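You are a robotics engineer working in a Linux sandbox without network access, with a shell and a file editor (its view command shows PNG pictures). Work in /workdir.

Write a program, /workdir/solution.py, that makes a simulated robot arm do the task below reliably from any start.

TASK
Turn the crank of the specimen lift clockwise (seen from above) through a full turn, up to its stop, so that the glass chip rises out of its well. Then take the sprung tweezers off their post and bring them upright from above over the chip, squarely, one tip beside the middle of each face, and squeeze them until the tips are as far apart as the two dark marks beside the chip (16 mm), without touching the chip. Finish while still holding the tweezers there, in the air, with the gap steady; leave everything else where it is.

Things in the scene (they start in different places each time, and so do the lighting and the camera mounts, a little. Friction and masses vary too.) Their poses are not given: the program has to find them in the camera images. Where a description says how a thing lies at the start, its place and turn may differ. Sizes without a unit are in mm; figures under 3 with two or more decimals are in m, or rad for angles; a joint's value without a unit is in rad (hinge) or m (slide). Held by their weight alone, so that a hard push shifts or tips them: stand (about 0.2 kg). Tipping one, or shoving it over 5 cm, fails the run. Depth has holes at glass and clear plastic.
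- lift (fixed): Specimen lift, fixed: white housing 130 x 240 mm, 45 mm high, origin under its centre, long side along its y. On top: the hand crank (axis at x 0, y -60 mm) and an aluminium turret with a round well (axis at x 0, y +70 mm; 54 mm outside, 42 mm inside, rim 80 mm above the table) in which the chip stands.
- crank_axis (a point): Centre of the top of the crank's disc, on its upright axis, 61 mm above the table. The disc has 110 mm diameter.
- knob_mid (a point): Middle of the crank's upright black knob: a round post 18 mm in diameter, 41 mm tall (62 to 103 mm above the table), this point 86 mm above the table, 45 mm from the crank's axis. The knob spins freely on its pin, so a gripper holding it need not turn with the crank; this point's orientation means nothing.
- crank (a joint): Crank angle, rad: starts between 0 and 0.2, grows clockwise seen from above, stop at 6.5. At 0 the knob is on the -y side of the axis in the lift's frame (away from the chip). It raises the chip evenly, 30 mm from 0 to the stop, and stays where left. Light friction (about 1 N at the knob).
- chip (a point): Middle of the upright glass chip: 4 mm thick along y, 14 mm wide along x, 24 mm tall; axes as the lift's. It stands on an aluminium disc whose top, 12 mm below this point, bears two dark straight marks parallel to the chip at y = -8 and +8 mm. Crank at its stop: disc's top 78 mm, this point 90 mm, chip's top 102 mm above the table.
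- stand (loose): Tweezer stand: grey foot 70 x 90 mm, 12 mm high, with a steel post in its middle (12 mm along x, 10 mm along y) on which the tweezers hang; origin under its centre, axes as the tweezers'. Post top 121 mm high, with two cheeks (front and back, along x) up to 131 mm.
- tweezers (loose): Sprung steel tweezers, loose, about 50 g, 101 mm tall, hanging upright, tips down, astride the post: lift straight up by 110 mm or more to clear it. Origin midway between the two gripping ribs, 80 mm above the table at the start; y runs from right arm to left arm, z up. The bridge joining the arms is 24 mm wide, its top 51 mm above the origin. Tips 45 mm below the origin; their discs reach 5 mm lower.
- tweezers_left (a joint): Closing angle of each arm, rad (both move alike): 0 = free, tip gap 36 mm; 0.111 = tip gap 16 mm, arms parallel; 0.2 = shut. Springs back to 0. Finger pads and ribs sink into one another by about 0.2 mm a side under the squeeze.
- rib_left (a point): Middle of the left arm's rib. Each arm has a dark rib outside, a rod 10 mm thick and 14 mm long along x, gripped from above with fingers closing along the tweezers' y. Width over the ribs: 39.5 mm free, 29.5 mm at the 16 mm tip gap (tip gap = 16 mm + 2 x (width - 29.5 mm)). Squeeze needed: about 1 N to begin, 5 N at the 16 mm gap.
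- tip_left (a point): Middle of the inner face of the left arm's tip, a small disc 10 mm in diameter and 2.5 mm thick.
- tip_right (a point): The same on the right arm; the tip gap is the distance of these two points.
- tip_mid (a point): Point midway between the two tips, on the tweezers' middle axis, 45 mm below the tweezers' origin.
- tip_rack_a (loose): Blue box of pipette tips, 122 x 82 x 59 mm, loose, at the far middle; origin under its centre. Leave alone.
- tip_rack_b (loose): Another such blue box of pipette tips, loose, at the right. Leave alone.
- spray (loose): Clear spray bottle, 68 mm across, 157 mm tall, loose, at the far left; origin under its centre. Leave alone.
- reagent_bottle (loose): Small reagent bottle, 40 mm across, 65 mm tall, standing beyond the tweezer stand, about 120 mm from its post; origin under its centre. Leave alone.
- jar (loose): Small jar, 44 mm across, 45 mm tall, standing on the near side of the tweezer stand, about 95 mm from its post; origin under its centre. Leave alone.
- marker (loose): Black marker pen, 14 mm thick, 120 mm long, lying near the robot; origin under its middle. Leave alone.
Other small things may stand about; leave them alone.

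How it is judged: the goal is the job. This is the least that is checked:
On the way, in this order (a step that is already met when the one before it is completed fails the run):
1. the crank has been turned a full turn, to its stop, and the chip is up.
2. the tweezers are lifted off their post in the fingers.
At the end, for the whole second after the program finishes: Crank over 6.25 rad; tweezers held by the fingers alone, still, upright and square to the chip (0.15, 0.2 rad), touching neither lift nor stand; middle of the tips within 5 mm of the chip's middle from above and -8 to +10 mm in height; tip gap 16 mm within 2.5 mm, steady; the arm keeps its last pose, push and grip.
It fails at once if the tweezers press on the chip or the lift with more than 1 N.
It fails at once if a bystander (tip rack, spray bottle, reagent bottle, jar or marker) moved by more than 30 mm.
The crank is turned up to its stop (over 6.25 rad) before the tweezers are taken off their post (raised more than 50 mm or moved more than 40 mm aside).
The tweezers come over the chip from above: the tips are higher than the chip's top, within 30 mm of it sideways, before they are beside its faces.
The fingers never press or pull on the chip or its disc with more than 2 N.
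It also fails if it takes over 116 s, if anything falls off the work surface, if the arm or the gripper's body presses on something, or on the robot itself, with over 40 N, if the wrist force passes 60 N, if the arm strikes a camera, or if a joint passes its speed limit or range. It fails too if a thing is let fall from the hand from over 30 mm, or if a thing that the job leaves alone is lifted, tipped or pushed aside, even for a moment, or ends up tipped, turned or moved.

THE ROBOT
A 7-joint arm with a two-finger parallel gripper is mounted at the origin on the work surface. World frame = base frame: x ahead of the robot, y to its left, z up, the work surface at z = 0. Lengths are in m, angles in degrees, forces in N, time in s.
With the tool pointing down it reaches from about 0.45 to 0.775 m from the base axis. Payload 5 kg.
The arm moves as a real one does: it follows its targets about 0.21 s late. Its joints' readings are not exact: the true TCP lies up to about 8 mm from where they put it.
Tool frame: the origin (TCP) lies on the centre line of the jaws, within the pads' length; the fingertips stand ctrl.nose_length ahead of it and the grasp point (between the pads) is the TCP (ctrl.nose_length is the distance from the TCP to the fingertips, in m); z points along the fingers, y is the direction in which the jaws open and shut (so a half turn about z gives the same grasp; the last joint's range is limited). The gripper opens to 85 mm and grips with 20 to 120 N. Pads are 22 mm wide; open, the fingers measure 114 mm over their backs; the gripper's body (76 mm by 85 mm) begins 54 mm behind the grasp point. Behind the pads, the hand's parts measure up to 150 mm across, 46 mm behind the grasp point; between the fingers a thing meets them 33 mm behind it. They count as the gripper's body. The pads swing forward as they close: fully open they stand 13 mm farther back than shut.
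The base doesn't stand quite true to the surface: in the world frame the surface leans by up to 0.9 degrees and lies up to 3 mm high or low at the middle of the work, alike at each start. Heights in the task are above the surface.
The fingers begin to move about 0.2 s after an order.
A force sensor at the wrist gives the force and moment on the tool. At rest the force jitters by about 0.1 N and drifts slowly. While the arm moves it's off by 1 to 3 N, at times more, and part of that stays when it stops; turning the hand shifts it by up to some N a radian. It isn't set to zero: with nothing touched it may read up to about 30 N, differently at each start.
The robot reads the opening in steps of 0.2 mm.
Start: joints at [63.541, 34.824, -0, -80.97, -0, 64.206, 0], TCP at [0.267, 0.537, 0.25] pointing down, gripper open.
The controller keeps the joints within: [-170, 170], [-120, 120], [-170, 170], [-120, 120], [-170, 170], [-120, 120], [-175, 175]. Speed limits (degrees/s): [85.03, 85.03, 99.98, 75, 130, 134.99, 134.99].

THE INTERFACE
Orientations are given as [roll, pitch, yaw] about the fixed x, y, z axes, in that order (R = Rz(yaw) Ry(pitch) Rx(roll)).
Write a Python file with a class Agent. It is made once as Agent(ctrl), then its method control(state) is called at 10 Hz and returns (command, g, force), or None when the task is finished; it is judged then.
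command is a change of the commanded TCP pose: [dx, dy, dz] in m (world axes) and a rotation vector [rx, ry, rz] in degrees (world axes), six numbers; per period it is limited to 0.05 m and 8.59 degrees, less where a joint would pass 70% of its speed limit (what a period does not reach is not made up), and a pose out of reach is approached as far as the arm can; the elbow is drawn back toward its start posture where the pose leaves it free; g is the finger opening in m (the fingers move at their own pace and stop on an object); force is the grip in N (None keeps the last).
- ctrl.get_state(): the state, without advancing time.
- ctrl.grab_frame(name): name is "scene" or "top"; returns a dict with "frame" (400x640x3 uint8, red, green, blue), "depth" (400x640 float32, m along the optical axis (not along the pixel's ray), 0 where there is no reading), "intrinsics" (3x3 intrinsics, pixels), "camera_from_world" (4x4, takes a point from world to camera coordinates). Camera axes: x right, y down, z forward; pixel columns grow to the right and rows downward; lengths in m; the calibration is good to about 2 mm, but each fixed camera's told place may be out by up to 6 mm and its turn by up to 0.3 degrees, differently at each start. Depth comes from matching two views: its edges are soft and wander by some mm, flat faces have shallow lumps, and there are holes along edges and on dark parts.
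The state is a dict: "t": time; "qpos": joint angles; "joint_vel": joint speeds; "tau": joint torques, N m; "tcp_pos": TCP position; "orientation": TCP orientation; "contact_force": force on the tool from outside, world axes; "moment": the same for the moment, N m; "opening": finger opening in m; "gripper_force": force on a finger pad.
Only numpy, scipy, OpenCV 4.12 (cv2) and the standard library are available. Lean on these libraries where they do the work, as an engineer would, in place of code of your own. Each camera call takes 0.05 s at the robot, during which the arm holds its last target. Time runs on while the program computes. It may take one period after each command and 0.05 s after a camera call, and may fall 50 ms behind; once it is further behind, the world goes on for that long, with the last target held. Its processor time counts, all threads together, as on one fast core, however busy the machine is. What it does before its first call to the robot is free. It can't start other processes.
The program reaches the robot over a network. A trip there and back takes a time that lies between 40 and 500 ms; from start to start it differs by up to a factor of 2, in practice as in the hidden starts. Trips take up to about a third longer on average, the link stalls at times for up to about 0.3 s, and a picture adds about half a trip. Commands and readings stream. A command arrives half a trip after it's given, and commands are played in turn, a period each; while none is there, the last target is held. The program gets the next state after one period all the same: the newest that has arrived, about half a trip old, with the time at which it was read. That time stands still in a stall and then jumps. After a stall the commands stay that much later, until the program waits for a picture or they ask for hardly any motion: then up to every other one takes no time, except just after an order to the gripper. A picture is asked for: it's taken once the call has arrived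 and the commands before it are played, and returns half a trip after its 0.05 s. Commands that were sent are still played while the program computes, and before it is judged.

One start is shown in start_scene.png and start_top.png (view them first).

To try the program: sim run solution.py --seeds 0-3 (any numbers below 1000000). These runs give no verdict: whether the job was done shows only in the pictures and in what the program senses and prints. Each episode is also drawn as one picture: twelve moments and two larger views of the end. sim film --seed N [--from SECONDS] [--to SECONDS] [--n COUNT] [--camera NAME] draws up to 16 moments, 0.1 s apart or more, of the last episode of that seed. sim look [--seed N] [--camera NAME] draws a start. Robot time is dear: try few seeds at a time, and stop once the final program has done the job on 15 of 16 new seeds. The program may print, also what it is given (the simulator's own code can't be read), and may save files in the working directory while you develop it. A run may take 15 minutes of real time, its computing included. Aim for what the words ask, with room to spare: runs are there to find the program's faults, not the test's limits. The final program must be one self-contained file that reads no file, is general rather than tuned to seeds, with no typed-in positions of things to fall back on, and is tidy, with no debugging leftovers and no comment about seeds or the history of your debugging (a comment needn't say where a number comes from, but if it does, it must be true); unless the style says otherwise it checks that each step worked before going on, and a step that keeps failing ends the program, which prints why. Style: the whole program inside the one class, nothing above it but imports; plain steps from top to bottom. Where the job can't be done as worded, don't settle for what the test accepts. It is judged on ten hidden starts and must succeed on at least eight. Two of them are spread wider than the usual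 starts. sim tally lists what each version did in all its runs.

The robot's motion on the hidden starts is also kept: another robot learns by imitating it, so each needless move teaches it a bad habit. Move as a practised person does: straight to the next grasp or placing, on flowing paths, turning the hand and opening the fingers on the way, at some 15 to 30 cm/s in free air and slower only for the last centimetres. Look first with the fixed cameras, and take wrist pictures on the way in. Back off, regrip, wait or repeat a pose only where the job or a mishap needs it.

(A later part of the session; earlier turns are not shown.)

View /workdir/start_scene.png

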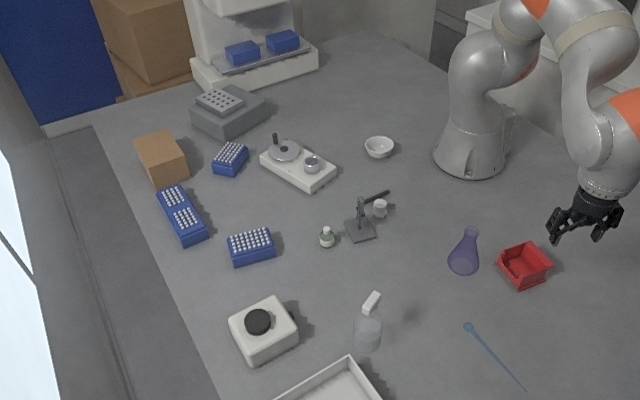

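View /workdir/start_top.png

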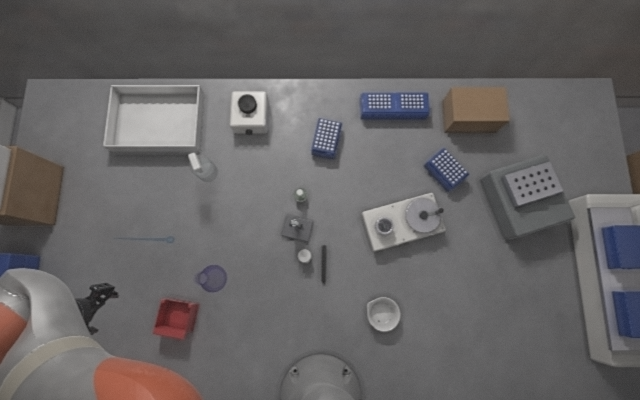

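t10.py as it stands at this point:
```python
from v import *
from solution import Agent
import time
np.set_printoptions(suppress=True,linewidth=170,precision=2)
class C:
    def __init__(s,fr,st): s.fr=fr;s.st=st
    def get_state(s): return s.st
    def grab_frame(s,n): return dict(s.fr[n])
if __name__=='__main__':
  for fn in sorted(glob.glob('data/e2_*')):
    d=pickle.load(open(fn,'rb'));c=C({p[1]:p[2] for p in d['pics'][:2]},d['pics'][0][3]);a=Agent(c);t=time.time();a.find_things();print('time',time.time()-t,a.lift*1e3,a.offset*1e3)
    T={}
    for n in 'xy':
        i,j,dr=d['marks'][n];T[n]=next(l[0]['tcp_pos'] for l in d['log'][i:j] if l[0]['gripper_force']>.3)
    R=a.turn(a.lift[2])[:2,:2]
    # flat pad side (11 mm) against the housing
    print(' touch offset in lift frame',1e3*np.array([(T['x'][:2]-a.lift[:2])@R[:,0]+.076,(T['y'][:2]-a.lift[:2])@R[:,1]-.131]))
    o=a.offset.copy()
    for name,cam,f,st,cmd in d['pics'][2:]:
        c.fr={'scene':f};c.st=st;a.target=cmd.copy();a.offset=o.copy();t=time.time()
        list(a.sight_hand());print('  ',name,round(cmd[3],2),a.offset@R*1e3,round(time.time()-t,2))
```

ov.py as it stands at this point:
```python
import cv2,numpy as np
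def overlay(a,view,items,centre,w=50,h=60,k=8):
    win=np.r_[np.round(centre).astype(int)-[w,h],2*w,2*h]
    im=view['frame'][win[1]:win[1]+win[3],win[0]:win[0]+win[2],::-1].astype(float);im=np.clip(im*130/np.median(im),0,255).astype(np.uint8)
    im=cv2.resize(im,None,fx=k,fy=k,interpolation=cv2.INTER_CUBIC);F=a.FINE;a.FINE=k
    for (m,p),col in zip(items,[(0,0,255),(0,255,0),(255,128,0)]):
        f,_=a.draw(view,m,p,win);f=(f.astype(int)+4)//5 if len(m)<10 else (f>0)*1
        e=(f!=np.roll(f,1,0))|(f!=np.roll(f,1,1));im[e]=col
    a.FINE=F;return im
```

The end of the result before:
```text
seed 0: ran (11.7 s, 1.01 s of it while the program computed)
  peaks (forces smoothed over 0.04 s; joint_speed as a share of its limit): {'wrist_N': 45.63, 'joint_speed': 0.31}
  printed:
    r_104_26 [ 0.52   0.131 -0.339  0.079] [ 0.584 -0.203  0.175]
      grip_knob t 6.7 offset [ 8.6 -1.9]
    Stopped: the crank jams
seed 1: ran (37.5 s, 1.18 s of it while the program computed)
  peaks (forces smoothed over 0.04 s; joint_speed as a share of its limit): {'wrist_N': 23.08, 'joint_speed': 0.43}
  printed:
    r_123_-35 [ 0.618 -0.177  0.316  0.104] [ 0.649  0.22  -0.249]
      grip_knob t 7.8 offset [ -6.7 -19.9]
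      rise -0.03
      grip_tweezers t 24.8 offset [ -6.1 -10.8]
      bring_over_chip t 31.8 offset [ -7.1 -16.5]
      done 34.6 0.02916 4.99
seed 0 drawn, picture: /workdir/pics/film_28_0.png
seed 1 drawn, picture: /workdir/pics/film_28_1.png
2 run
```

```bash
cd /workdir; cat > lg.py <<'E'
import pickle,sys,numpy as np
np.set_printoptions(suppress=True,linewidth=170,precision=1)
d=pickle.load(open('data/%s.pkl'%sys.argv[1],'rb'));t0,t1=map(float,sys.argv[2:4]);k=int(sys.argv[4]) if len(sys.argv)>4 else 1
L=[l for l in d['log'] if t0<=l[1]['t']<=t1];f0=L[0][1]['contact_force']
for ph,st,c,g in L[::k]: print(ph[:9],'%.2f'%st['t'],c[:3]*1e3,st['tcp_pos']*1e3,'F',st['contact_force']-f0,'g %.1f %.1f %.1f'%(g*1e3,st['opening']*1e3,st['gripper_force']))
E
python3 lg.py r_104_26 8.5 12; python3 lg.py r_123_-35 9.8 21 2;python3 lg.py r_123_-35 25 36
```

View /workdir/pics/film_28_1.png

```text
grip_knob 8.59 [490.9  31.5  98.9] [490.8  31.5  99.4] F [0. 0. 0.] g 33.0 36.0 0.0
grip_knob 8.68 [490.9  31.5  98.9] [490.8  31.5  99.1] F [-0.1 -0.2  0.1] g 30.0 36.0 0.0
grip_knob 8.78 [490.9  31.5  98.9] [490.9  31.5  99. ] F [ 0.2 -0.1  0.2] g 27.0 36.0 0.0
grip_knob 8.90 [490.9  31.5  98.9] [490.9  31.5  98.9] F [-0.1 -0.   0.2] g 24.0 36.0 0.0
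grip_knob 8.97 [490.9  31.5  98.9] [490.9  31.5  98.9] F [-0.  -0.2  0.3] g 21.0 36.0 0.0
grip_knob 9.03 [490.9  31.5  98.9] [490.9  31.5  98.9] F [-0.1 -0.1  0.4] g 18.0 36.0 0.0
grip_knob 9.12 [490.9  31.5  98.9] [490.9  31.5  98.9] F [-0.1 -0.   0.4] g 15.0 36.0 0.0
grip_knob 9.31 [490.9  31.5  98.9] [490.9  31.5  98.9] F [-0.1 -0.2  0.4] g 12.0 35.5 0.0
grip_knob 9.41 [490.9  31.5  98.9] [490.9  31.5  98.9] F [-0.1 -0.   0.4] g 12.0 32.6 0.0
grip_knob 9.45 [490.9  31.5  98.9] [490.9  31.5  98.9] F [-0.1 -0.1  0.2] g 12.0 30.1 0.0
grip_knob 9.58 [490.9  31.5  98.9] [490.9  31.5  98.9] F [-0.1 -0.1  0.3] g 12.0 27.0 0.0
turn_cran 9.72 [490.3  31.6  98.9] [490.6  31.   98.9] F [ -9.2 -17.7  14.7] g 12.0 22.8 10.6
turn_cran 9.81 [489.3  31.9  98.9] [490.4  30.3  98.9] F [-10.8 -23.2  19.1] g 12.0 20.7 13.4
turn_cran 9.91 [489.3  31.9  98.9] [490.1  29.5  99. ] F [-15.3 -33.3  26.6] g 12.0 18.2 19.0
grip_knob 9.83 [ 639.8 -297.5   98.7] [ 639.8 -297.5   98.8] F [0. 0. 0.] g 24.0 36.0 0.0
grip_knob 10.04 [ 639.8 -297.5   98.7] [ 639.8 -297.5   98.7] F [-0.  -0.1 -0.1] g 18.0 36.0 0.0
grip_knob 10.22 [ 639.8 -297.5   98.7] [ 639.8 -297.5   98.7] F [ 0.  -0.  -0.2] g 12.0 36.0 0.0
grip_knob 10.43 [ 639.8 -297.5   98.7] [ 639.8 -297.5   98.7] F [-0. -0.  0.] g 12.0 29.4 0.0
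grip_knob 10.62 [ 639.8 -297.5   98.7] [ 639.8 -297.5   98.7] F [ 0.   0.1 -0.1] g 12.0 24.1 0.0
turn_cran 10.85 [ 639.3 -297.7   98.7] [ 639.9 -297.6   98.8] F [-0.6 -0.2  2.8] g 12.0 17.3 23.6
turn_cran 11.03 [ 636.6 -298.1   98.7] [ 639.9 -297.6   98.8] F [-0.1 -0.5  1.3] g 12.0 17.3 23.5
turn_cran 11.25 [ 631.8 -298.5   98.7] [ 639.9 -297.6   98.8] F [-0.1 -0.5  1.3] g 12.0 17.3 23.5
turn_cran 11.43 [ 624.8 -298.2   98.6] [ 639.8 -297.6   98.8] F [ 0.3 -0.5  1. ] g 12.0 17.3 23.5
turn_cran 11.65 [ 615.9 -296.2   98.5] [ 638.8 -297.8   98.8] F [ 1.5 -0.9  0.2] g 12.0 17.3 23.4
turn_cran 11.78 [ 605.8 -291.3   98.5] [ 637.1 -298.1   98.8] F [ 1.7 -0.4 -0.3] g 12.0 17.3 23.4
turn_cran 12.03 [ 597.  -283.7   98.4] [ 631.5 -298.5   98.7] F [ 2.3 -0.7 -0.7] g 12.0 17.3 23.4
turn_cran 12.22 [ 590.4 -274.1   98.4] [ 624.5 -298.    98.6] F [ 1.2  0.2 -0.1] g 12.0 17.3 23.4
turn_cran 12.43 [ 586.5 -263.1   98.4] [ 615.7 -295.7   98.5] F [ 1.4 -1.  -0.5] g 12.0 17.3 23.3
turn_cran 12.62 [ 585.5 -251.5   98.4] [ 606.5 -291.    98.5] F [ 2.1 -0.1 -1.4] g 12.0 17.3 23.3
turn_cran 12.82 [ 587.6 -240.    98.5] [ 598.4 -284.2   98.4] F [ 3.2  0.3 -2.7] g 12.0 17.3 23.2
turn_cran 13.06 [ 592.6 -229.5   98.6] [ 591.1 -273.8   98.3] F [ 3.5  0.4 -4.2] g 12.0 17.3 23.0
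turn_cran 13.23 [ 600.2 -220.5   98.7] [ 587.7 -264.7   98.3] F [ 5.  -0.5 -4.9] g 12.0 17.3 23.0
turn_cran 13.44 [ 609.8 -213.8   98.8] [ 586.4 -253.    98.4] F [ 3.2 -2.1 -6.3] g 12.0 17.3 22.9
turn_cran 13.63 [ 620.8 -209.8   98.9] [ 587.9 -242.1   98.4] F [ 3.6 -2.8 -6. ] g 12.0 17.3 22.9
turn_cran 13.81 [ 632.4 -208.8   99. ] [ 591.5 -232.8   98.5] F [ 1.7 -3.  -4.9] g 12.0 17.3 23.0
turn_cran 13.98 [ 643.9 -210.7   99.1] [ 597.2 -224.5   98.5] F [-1.2 -0.8 -2.5] g 12.0 17.3 23.1
turn_cran 14.26 [ 654.5 -215.6   99.2] [ 609.4 -214.4   98.7] F [-4.   2.5  0.7] g 12.0 17.3 23.4
turn_cran 14.46 [ 663.4 -222.9   99.3] [ 620.3 -210.    98.8] F [-3.8  7.7  0.4] g 12.0 17.3 23.5
turn_cran 14.65 [ 670.2 -232.2   99.3] [ 631.4 -208.6   98.9] F [-1.7  9.2  1. ] g 12.0 17.3 23.5
turn_cran 14.72 [ 674.4 -243.    99.3] [ 635.8 -208.8   99. ] F [-0.8 10.   0.7] g 12.0 17.3 23.5
turn_cran 15.01 [ 675.6 -254.4   99.2] [ 651.7 -213.5   99.1] F [ 3.4  9.5 -0.5] g 12.0 17.3 23.4
turn_cran 15.25 [ 673.9 -265.8   99.2] [ 663.  -221.7   99.3] F [ 6.8  9.3 -2.9] g 12.0 17.3 23.2
turn_cran 15.42 [ 669.4 -276.2   99. ] [ 669.  -229.2   99.3] F [ 9.5  7.3 -2.6] g 12.0 17.3 23.1
turn_cran 15.62 [ 663.5 -284.    98.9] [ 673.9 -239.8   99.4] F [10.6  5.  -4.5] g 12.0 17.3 23.0
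turn_cran 15.86 [ 657.2 -289.6   98.8] [ 675.9 -253.7   99.4] F [11.6  1.3 -5. ] g 12.0 17.3 22.9
turn_cran 15.99 [ 651.4 -293.2   98.7] [ 675.2 -261.5   99.3] F [12.  -1.1 -5. ] g 12.0 17.3 22.9
turn_cran 16.22 [ 646.5 -295.4   98.7] [ 671.1 -273.6   99.3] F [ 9.8 -3.7 -4.5] g 12.0 17.3 23.0
turn_cran 16.42 [ 642.9 -296.6   98.6] [ 665.5 -282.2   99.1] F [ 7.6 -4.8 -2.9] g 12.0 17.3 23.1
turn_cran 16.62 [ 640.8 -297.2   98.6] [ 658.9 -288.6   99. ] F [ 5.1 -4.3 -1.7] g 12.0 17.3 23.3
turn_cran 16.83 [ 640.2 -297.4   98.6] [ 652.8 -292.7   98.9] F [ 3.7 -3.4 -1.5] g 12.0 17.3 23.4
turn_cran 17.05 [ 639.8 -297.5   98.6] [ 647.3 -295.3   98.8] F [ 2.8 -3.3 -0.1] g 12.0 17.3 23.4
turn_cran 17.23 [ 639.3 -297.6   98.6] [ 644.1 -296.6   98.8] F [ 2.2 -2.7  0.4] g 12.0 17.3 23.5
turn_cran 17.44 [ 638.9 -297.7   98.6] [ 641.5 -297.3   98.8] F [ 1.9 -2.6  1.4] g 12.0 17.3 23.5
turn_cran 17.65 [ 638.5 -297.8   98.6] [ 640.5 -297.5   98.8] F [ 1.6 -2.1  1.5] g 12.0 17.3 23.6
turn_cran 17.79 [ 638.  -297.8   98.5] [ 640.1 -297.6   98.8] F [ 1.7 -1.5  1.6] g 12.0 17.3 23.6
turn_cran 18.01 [ 637.6 -297.9   98.5] [ 639.7 -297.7   98.7] F [ 1.4 -1.2  1.8] g 12.0 17.3 23.6
turn_cran 18.25 [ 637.1 -298.    98.5] [ 639.1 -297.8   98.7] F [ 1.6 -1.4  2.2] g 12.0 17.3 23.6
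turn_cran 18.45 [ 636.7 -298.    98.5] [ 638.7 -297.9   98.7] F [ 1.2 -1.4  2.1] g 12.0 17.3 23.6
turn_cran 18.65 [ 636.2 -298.1   98.5] [ 638.2 -298.    98.7] F [ 1.5 -1.5  1.9] g 12.0 17.3 23.6
turn_cran 18.85 [ 635.8 -298.1   98.5] [ 637.8 -298.1   98.7] F [ 1.7 -1.5  2. ] g 12.0 17.3 23.6
turn_cran 19.03 [ 635.3 -298.1   98.5] [ 637.4 -298.1   98.7] F [ 1.5 -2.   1.9] g 12.0 17.3 23.6
turn_cran 19.21 [ 634.9 -298.2   98.5] [ 637.  -298.2   98.7] F [ 1.5 -2.   1.9] g 12.0 17.3 23.6
turn_cran 19.43 [ 634.4 -298.2   98.5] [ 636.5 -298.2   98.7] F [ 1.7 -2.   1.8] g 12.0 17.3 23.6
turn_cran 19.65 [ 634.  -298.2   98.5] [ 636.  -298.3   98.7] F [ 1.5 -2.1  1.8] g 12.0 17.3 23.6
turn_cran 19.84 [ 633.5 -298.3   98.5] [ 635.6 -298.3   98.7] F [ 1.4 -2.4  1.7] g 12.0 17.3 23.6
turn_cran 19.96 [ 633.1 -298.3   98.5] [ 635.4 -298.3   98.7] F [ 3.4 -2.1  0.8] g 12.0 17.3 23.5
turn_cran 20.12 [ 632.9 -298.3   98.5] [ 635.3 -298.3   98.7] F [ 6.5 -2.2 -0.9] g 54.0 17.3 23.4
turn_cran 20.43 [ 632.9 -298.3   98.5] [ 635.  -298.3   98.8] F [12.6 -2.2 -4.1] g 54.0 17.3 23.1
grip_twee 20.66 [ 632.9 -298.3  101.5] [ 634.8 -298.3   98.8] F [17.  -2.8 -6.1] g 54.0 17.3 22.9
grip_twee 20.83 [ 632.9 -297.8  116.2] [ 634.6 -298.3   98.8] F [20.3 -3.1 -7.7] g 54.0 17.3 22.7
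grip_twee 25.03 [642.8 202.7 169.7] [642.7 200.5 176.2] F [0. 0. 0.] g 54.0 53.9 0.0
grip_twee 25.15 [642.9 204.7 162.6] [642.7 200.5 176.2] F [-0.  -0.   0.1] g 54.0 53.9 0.0
grip_twee 25.24 [643.1 206.8 152.9] [642.7 200.5 176.2] F [ 0. -0.  0.] g 54.0 53.9 0.0
grip_twee 25.33 [643.2 208.4 141.6] [642.7 200.5 176.2] F [0.1 0.  0. ] g 54.0 53.9 0.0
grip_twee 25.45 [643.2 209.2 129.8] [642.7 200.6 176. ] F [-0.1 -0.2  0.2] g 54.0 53.9 0.0
grip_twee 25.55 [643.2 209.5 118.6] [642.7 200.9 175.2] F [ 0.1 -0.4 -0.2] g 54.0 53.9 0.0
grip_twee 25.66 [643.3 209.5 109.1] [642.8 201.7 172.7] F [ 0.  -0.3  0.4] g 54.0 53.9 0.0
grip_twee 25.76 [643.3 209.5 102.2] [642.9 203.1 168.2] F [-0.2 -0.   0.1] g 54.0 53.9 0.0
grip_twee 25.84 [643.3 209.5  98.2] [643.1 204.5 162.6] F [0.6 0.2 1. ] g 54.0 53.9 0.0
grip_twee 25.93 [643.3 209.5  96.6] [643.2 206.  155.4] F [0.5 0.4 0.8] g 54.0 53.9 0.0
grip_twee 25.99 [643.3 209.5  96.2] [643.2 207.1 148.8] F [-0.9 -0.2  0.6] g 54.0 53.9 0.0
grip_twee 26.09 [643.3 209.5  96.2] [643.3 208.3 138. ] F [ 1.7  0.2 -0. ] g 51.4 53.9 0.0
grip_twee 26.12 [643.3 209.5  96.2] [643.3 208.6 134.3] F [-0.2  0.3 -0.5] g 48.9 53.9 0.0
grip_twee 26.23 [643.3 209.5  96.2] [643.3 209.1 123.6] F [ 0.9 -0.1 -0.4] g 46.3 53.9 0.0
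grip_twee 26.38 [643.3 209.5  96.2] [643.3 209.4 109.4] F [-0.6 -0.  -0.8] g 43.8 53.9 0.0
grip_twee 26.44 [643.3 209.5  96.2] [643.3 209.5 105.6] F [-0.3  0.2 -0.7] g 41.2 53.9 0.0
grip_twee 26.52 [643.3 209.5  96.2] [643.2 209.5 101.5] F [-0.2 -0.6 -0.5] g 38.6 53.9 0.0
grip_twee 26.72 [643.3 209.5  96.2] [643.2 209.5  97.3] F [-0.4  0.   0.1] g 36.1 53.9 0.0
grip_twee 26.80 [643.3 209.5  96.2] [643.2 209.5  96.7] F [-0.3 -0.3  0.3] g 33.5 52.0 0.0
grip_twee 26.93 [643.3 209.5  96.2] [643.2 209.5  96.4] F [-0.1 -0.1  0.3] g 33.5 48.8 0.0
grip_twee 27.03 [643.3 209.5  96.2] [643.2 209.5  96.3] F [-0.1  0.   0.1] g 33.5 46.4 0.0
grip_twee 27.14 [643.3 209.5  96.2] [643.3 209.5  96.3] F [-0.1 -0.1  0.1] g 33.5 43.7 0.0
grip_twee 27.24 [643.3 209.5  96.2] [643.2 209.5  96.2] F [-0.1 -0.1  0.1] g 33.5 41.3 0.0
grip_twee 27.36 [643.3 209.5  96.2] [643.3 209.5  96.2] F [-0.6 -0.6  0.7] g 33.5 39.4 1.0
grip_twee 27.46 [643.3 209.5  96.2] [643.3 209.5  96.3] F [-0.3 -0.3  1. ] g 33.5 36.7 2.4
grip_twee 27.54 [643.3 209.5  96.2] [643.3 209.5  96.3] F [-0.  -0.3  1.2] g 33.5 35.5 2.9
bring_ove 27.66 [643.3 209.5  96.8] [643.3 209.5  96.3] F [-0.3 -0.5  1.4] g 33.5 33.5 3.2
bring_ove 27.76 [643.3 209.5  99.2] [643.3 209.5  96.3] F [-0.3 -0.5  1.5] g 33.5 33.5 3.2
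bring_ove 27.80 [643.3 209.5 104.8] [643.3 209.5  96.3] F [-0.2 -0.4  1.4] g 33.5 33.5 3.2
bring_ove 27.90 [643.3 209.5 114.2] [643.3 209.5  96.3] F [-0.2 -0.5  1.4] g 33.5 33.5 3.2
bring_ove 27.98 [643.3 209.5 126.8] [643.3 209.5  96.3] F [-0.3 -0.4  1.5] g 33.5 33.5 3.2
bring_ove 28.07 [643.3 209.5 141.2] [643.3 209.5  96.3] F [-0.3 -0.4  1.5] g 33.5 33.5 3.2
bring_ove 28.22 [643.3 209.5 156.2] [643.3 209.5  96.3] F [-0.2 -0.2  1.3] g 33.5 33.5 3.2
bring_ove 28.32 [643.3 209.5 171.2] [643.2 209.5  96.5] F [ 0.1 -0.3 -0.8] g 33.5 33.5 3.3
bring_ove 28.42 [643.2 209.5 186.2] [643.2 209.5  97.5] F [-0.1 -0.5 -1. ] g 33.5 33.5 3.3
bring_ove 28.48 [643.1 208.4 200.4] [643.2 209.5  99.2] F [ 0.3 -0.1 -0.8] g 33.5 33.5 3.3
bring_ove 28.56 [642.4 204.2 212.3] [643.2 209.5 102.5] F [ 0.  -0.7 -1. ] g 33.5 33.5 3.3
bring_ove 28.73 [641.  194.9 220.6] [643.2 209.5 115.8] F [-0.8  0.  -0.7] g 33.5 33.5 3.3
bring_ove 28.82 [638.6 179.9 224.6] [643.3 209.6 127.6] F [-0.3  0.7 -1.3] g 33.5 33.5 3.3
bring_ove 28.94 [635.5 160.1 225.1] [643.4 209.6 143.4] F [-0.7  0.1  0.5] g 33.5 33.5 3.3
bring_ove 29.03 [632.  137.5 223.6] [643.5 209.6 156.6] F [ 0.9 -0.7 -0.5] g 33.5 33.5 3.3
bring_ove 29.13 [628.3 114.1 221.6] [643.5 209.5 171.3] F [-0.  -0.2 -0.4] g 33.5 33.5 3.3
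bring_ove 29.19 [624.6  90.7 219.6] [643.4 209.3 179.8] F [-1.2  0.4  0.1] g 33.5 33.5 3.3
bring_ove 29.29 [621.   67.5 217.8] [643.3 208.4 192.3] F [-0.7 -0.3 -0.8] g 33.5 33.5 3.3
bring_ove 29.46 [617.4  44.4 216.4] [642.2 201.6 210. ] F [0.3 1.4 0.2] g 33.5 33.5 3.3
bring_ove 29.53 [613.8  21.6 215.5] [641.1 194.8 215.9] F [ 0.5  0.8 -0.5] g 33.5 33.5 3.3
bring_ove 29.63 [610.2  -1.  215.1] [639.2 181.4 221. ] F [ 1.6  0.6 -0.1] g 33.5 33.5 3.3
bring_ove 29.69 [606.7 -23.4 214.9] [637.7 171.5 222.5] F [ 0.5  1.1 -0.9] g 33.5 33.5 3.3
bring_ove 29.79 [603.3 -45.1 214. ] [634.8 151.9 223.1] F [-0.9  0.6 -0.7] g 33.5 33.5 3.3
bring_ove 29.93 [600.1 -65.7 211.6] [630.1 120.7 221.7] F [ 0.8 -0.4 -0.9] g 33.5 33.5 3.3
bring_ove 30.02 [597.2 -84.5 207.2] [626.9  99.7 220.2] F [ 1.2  0.  -0.6] g 33.5 33.5 3.3
bring_ove 30.08 [ 594.6 -100.8  201.1] [624.8  86.3 219.3] F [ 1.1  0.  -0.9] g 33.5 33.5 3.3
bring_ove 30.18 [ 592.6 -113.6  194.7] [621.1  63.2 217.7] F [-1.   1.  -0.8] g 33.5 33.5 3.3
bring_ove 30.33 [ 591.2 -122.5  189.6] [615.7  28.9 216.1] F [ 1.7 -0.5  0. ] g 33.5 33.5 3.3
bring_ove 30.42 [ 590.4 -127.5  186.6] [612.7  10.1 215.6] F [ 1.4  0.1 -1.6] g 33.5 33.5 3.3
bring_ove 30.52 [ 590.1 -129.6  185.3] [609.2 -12.3 215. ] F [-0.4 -1.5 -0.7] g 33.5 33.5 3.3
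bring_ove 30.66 [ 590. -130.  185.] [604.4 -42.9 213.3] F [ 0.  -0.2  0.2] g 33.5 33.5 3.3
bring_ove 30.73 [ 590. -130.  185.] [602.2 -56.6 211.6] F [-0.6  0.4 -0.2] g 33.5 33.5 3.3
bring_ove 30.82 [ 590. -130.  185.] [599.2 -75.7 207.9] F [-0.  -1.7 -0.5] g 33.5 33.5 3.3
bring_ove 30.96 [ 590. -130.  185.] [595.6 -97.4 200.9] F [ 1.1 -1.3 -1.7] g 33.5 33.5 3.3
bring_ove 31.06 [ 590.  -129.9  184.9] [ 593.4 -110.   195.5] F [ 0.1 -0.6 -1.1] g 33.5 33.5 3.3
bring_ove 31.96 [ 590.  -129.7  184.1] [ 590. -130.  185.] F [ 0.2 -0.1 -0.4] g 33.5 33.5 3.3
bring_ove 32.06 [ 589.9 -129.1  182.3] [ 590. -130.  185.] F [ 0.2 -0.2 -0.5] g 33.5 33.5 3.3
bring_ove 32.20 [ 589.8 -128.4  179.3] [ 590. -130.  185.] F [ 0.1 -0.2 -0.5] g 33.5 33.5 3.3
bring_ove 32.29 [ 589.7 -127.6  175.3] [ 590. -130.  185.] F [ 0.2 -0.3 -0.4] g 33.5 33.5 3.3
bring_ove 32.39 [ 589.7 -127.   170.5] [ 590. -130.  185.] F [ 0.2 -0.2 -0.5] g 33.5 33.5 3.3
bring_ove 32.45 [ 589.6 -126.7  165.6] [ 590. -130.  185.] F [ 0.1 -0.2 -0.5] g 33.5 33.5 3.3
bring_ove 32.55 [ 589.6 -126.6  160.8] [ 590.  -130.   184.9] F [-0.  -0.3 -0.4] g 33.5 33.5 3.3
bring_ove 32.70 [ 589.6 -126.6  156.5] [ 590.  -129.8  184.4] F [ 0.1 -0.4 -0.1] g 33.5 33.5 3.3
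bring_ove 32.82 [ 589.6 -126.6  153.3] [ 590.  -129.4  183.2] F [ 0.5  0.  -0.5] g 33.5 33.5 3.3
bring_ove 32.92 [ 589.6 -126.6  151.2] [ 589.9 -128.9  181.2] F [ 0.8 -0.3  0.4] g 33.5 33.5 3.3
bring_ove 32.93 [ 589.6 -126.6  150.3] [ 589.9 -128.8  180.8] F [ 0.3 -0.1  0.4] g 33.5 33.5 3.3
bring_ove 33.03 [ 589.6 -126.6  150.1] [ 589.8 -128.1  177.5] F [-0.2 -0.1 -0.1] g 33.5 33.5 3.3
bring_ove 33.21 [ 589.6 -126.6  150. ] [ 589.7 -127.2  170.1] F [ 0.3 -0.7 -0.3] g 33.5 33.5 3.3
squeeze 33.33 [ 589.6 -126.6  150. ] [ 589.7 -126.8  164.7] F [ 0.5 -0.8  0.4] g 32.8 33.5 3.3
squeeze 33.42 [ 589.6 -126.6  150. ] [ 589.6 -126.7  160.3] F [ 0.   0.2 -0.7] g 32.0 33.5 3.3
squeeze 33.52 [ 589.6 -126.6  150. ] [ 589.6 -126.7  156.8] F [-0.1 -0.3 -0.6] g 31.3 33.5 3.3
squeeze 33.62 [ 589.6 -126.6  150. ] [ 589.6 -126.6  153.9] F [ 0.4 -0.1 -0.6] g 30.6 33.5 3.3
squeeze 33.72 [ 589.6 -126.6  150. ] [ 589.6 -126.6  151.9] F [ 0.6 -0.1 -0.5] g 29.8 33.5 3.3
squeeze 33.80 [ 589.6 -126.6  150. ] [ 589.6 -126.6  151. ] F [ 0.6 -0.3 -0.7] g 29.1 33.5 3.3
squeeze 33.90 [ 589.6 -126.6  150. ] [ 589.6 -126.6  150.4] F [ 0.4 -0.3 -0.5] g 29.1 33.5 3.3
squeeze 33.94 [ 589.6 -126.6  150. ] [ 589.6 -126.6  150.3] F [ 0.3 -0.3 -0.6] g 29.1 33.5 3.3
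squeeze 33.99 [ 589.6 -126.6  150. ] [ 589.6 -126.6  150.2] F [ 0.6 -0.6 -0.5] g 29.1 33.5 3.3
squeeze 34.09 [ 589.6 -126.6  150. ] [ 589.6 -126.6  150.1] F [ 0.5 -0.5 -0.6] g 29.1 32.8 3.6
squeeze 34.27 [ 589.6 -126.6  150. ] [ 589.6 -126.6  150. ] F [ 0.5 -0.4 -0.5] g 29.1 31.3 4.2
squeeze 34.41 [ 589.6 -126.6  150. ] [ 589.6 -126.6  150. ] F [ 0.4 -0.3 -0.4] g 29.1 30.6 4.4
squeeze 34.52 [ 589.6 -126.6  150. ] [ 589.6 -126.6  150. ] F [ 0.6 -0.4 -0.4] g 29.1 29.6 5.1
end 34.62 [ 589.6 -126.6  150. ] [ 589.6 -126.6  150. ] F [ 0.5 -0.3 -0.4] g 29.1 29.2 5.0
```

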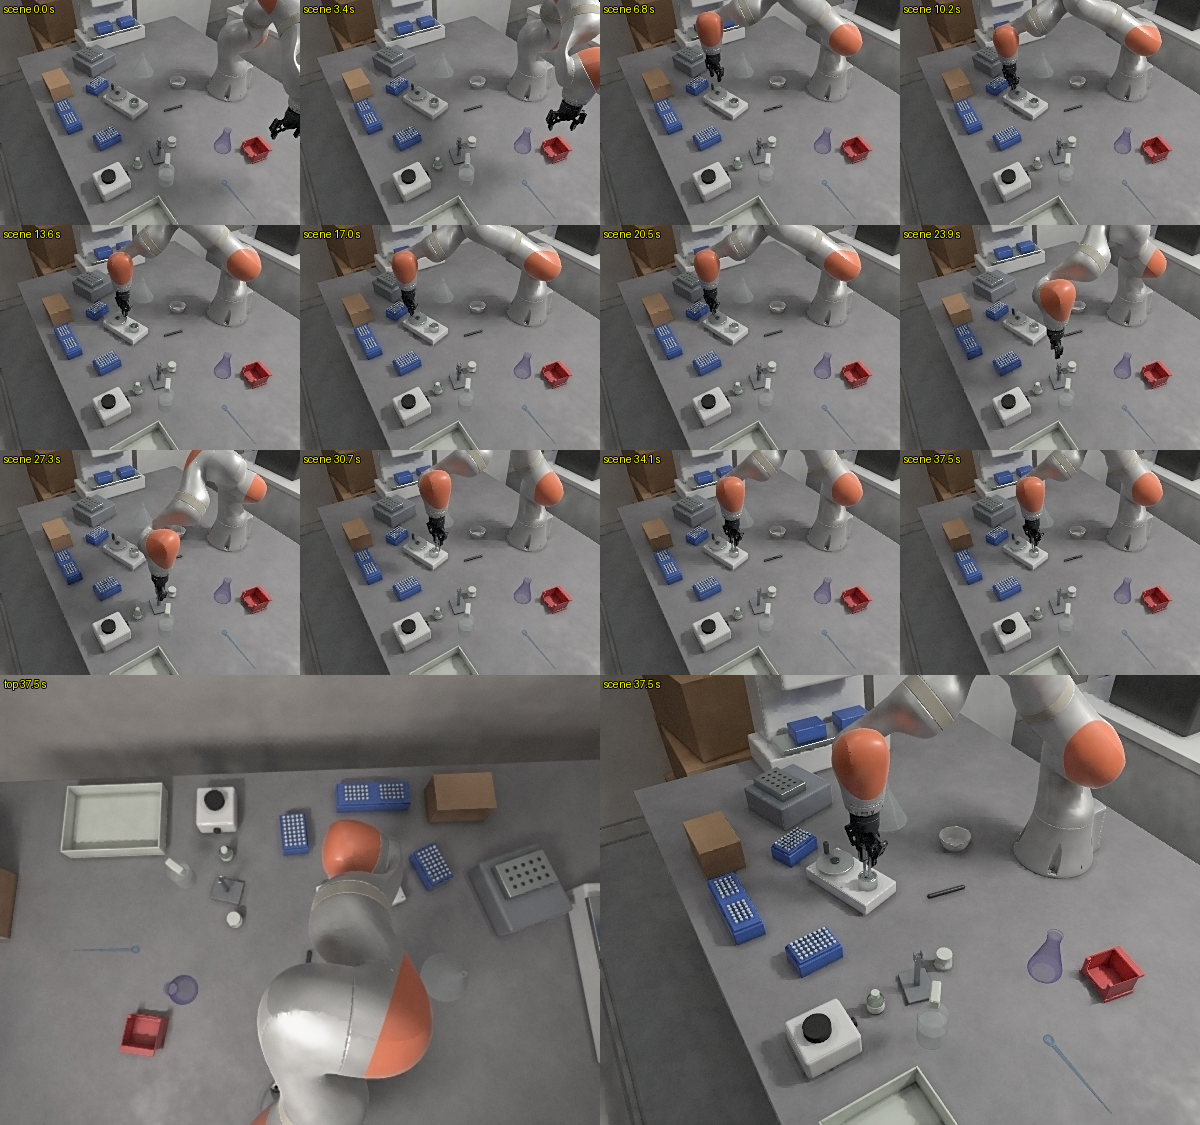

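```bash
cd /workdir; cat > t12.py <<'E'
from t10 import *
from ov import *
import sys
def replay(name):
    d=pickle.load(open('data/%s.pkl'%name,'rb'));c=C({p[1]:p[2] for p in d['pics'][:2]},d['pics'][0][3]);a=Agent(c);a.find_things();return d,c,a
if __name__=='__main__':
  I=[]
  for name in sys.argv[1:]:
    d,c,a=replay(name)
    v=a.picture('scene');I.append(overlay(a,v,[(a.lift_model(a.lift),a.lift)],proj(v,np.r_[a.lift[:2],.05]),40,45))
    for ph,cam,f,st,cmd in d['pics'][2:-1] or d['pics'][2:]:
        c.fr={'scene':f};c.st=st;a.state=st;a.target=cmd.copy();list(a.sight_hand());v=a.picture('scene');h=a.hand_pose();print(ph,a.offset*1e3,(h-cmd)*1e3)
        m=a.hand_model(v,h,1e3*(h[2]-a.surface@np.r_[h[:2],1]),1e3*st['opening'])
        I.append(overlay(a,v,[(m,np.r_[h[:2]-a.offset,h[3]])],proj(v,h[:3])-[0,10],40,45))
  I=I[:2]+I[3:]
  while len(I)%3:I.append(I[0]*0)
  cv2.imwrite('a.png',np.vstack([np.hstack(I[i:i+3]) for i in range(0,len(I),3)]))
E
python3 t12.py r_104_26 r_123_-35
```

View /workdir/a.png

```text
grip_knob [ 8.62 -1.88] [-0.01  0.    0.01 -0.01]
grip_knob [ -6.7  -19.85] [-0.01  0.01  0.02 -0.01]
grip_tweezers [ -6.15 -10.83] [ 0.   -0.03  0.01 -0.01]
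bring_over_chip [ -6.94 -16.72] [-0.01  0.04 -0.   -0.01]
end [ -6.21 -16.31] [-0.02  0.   -0.02  0.01]
```

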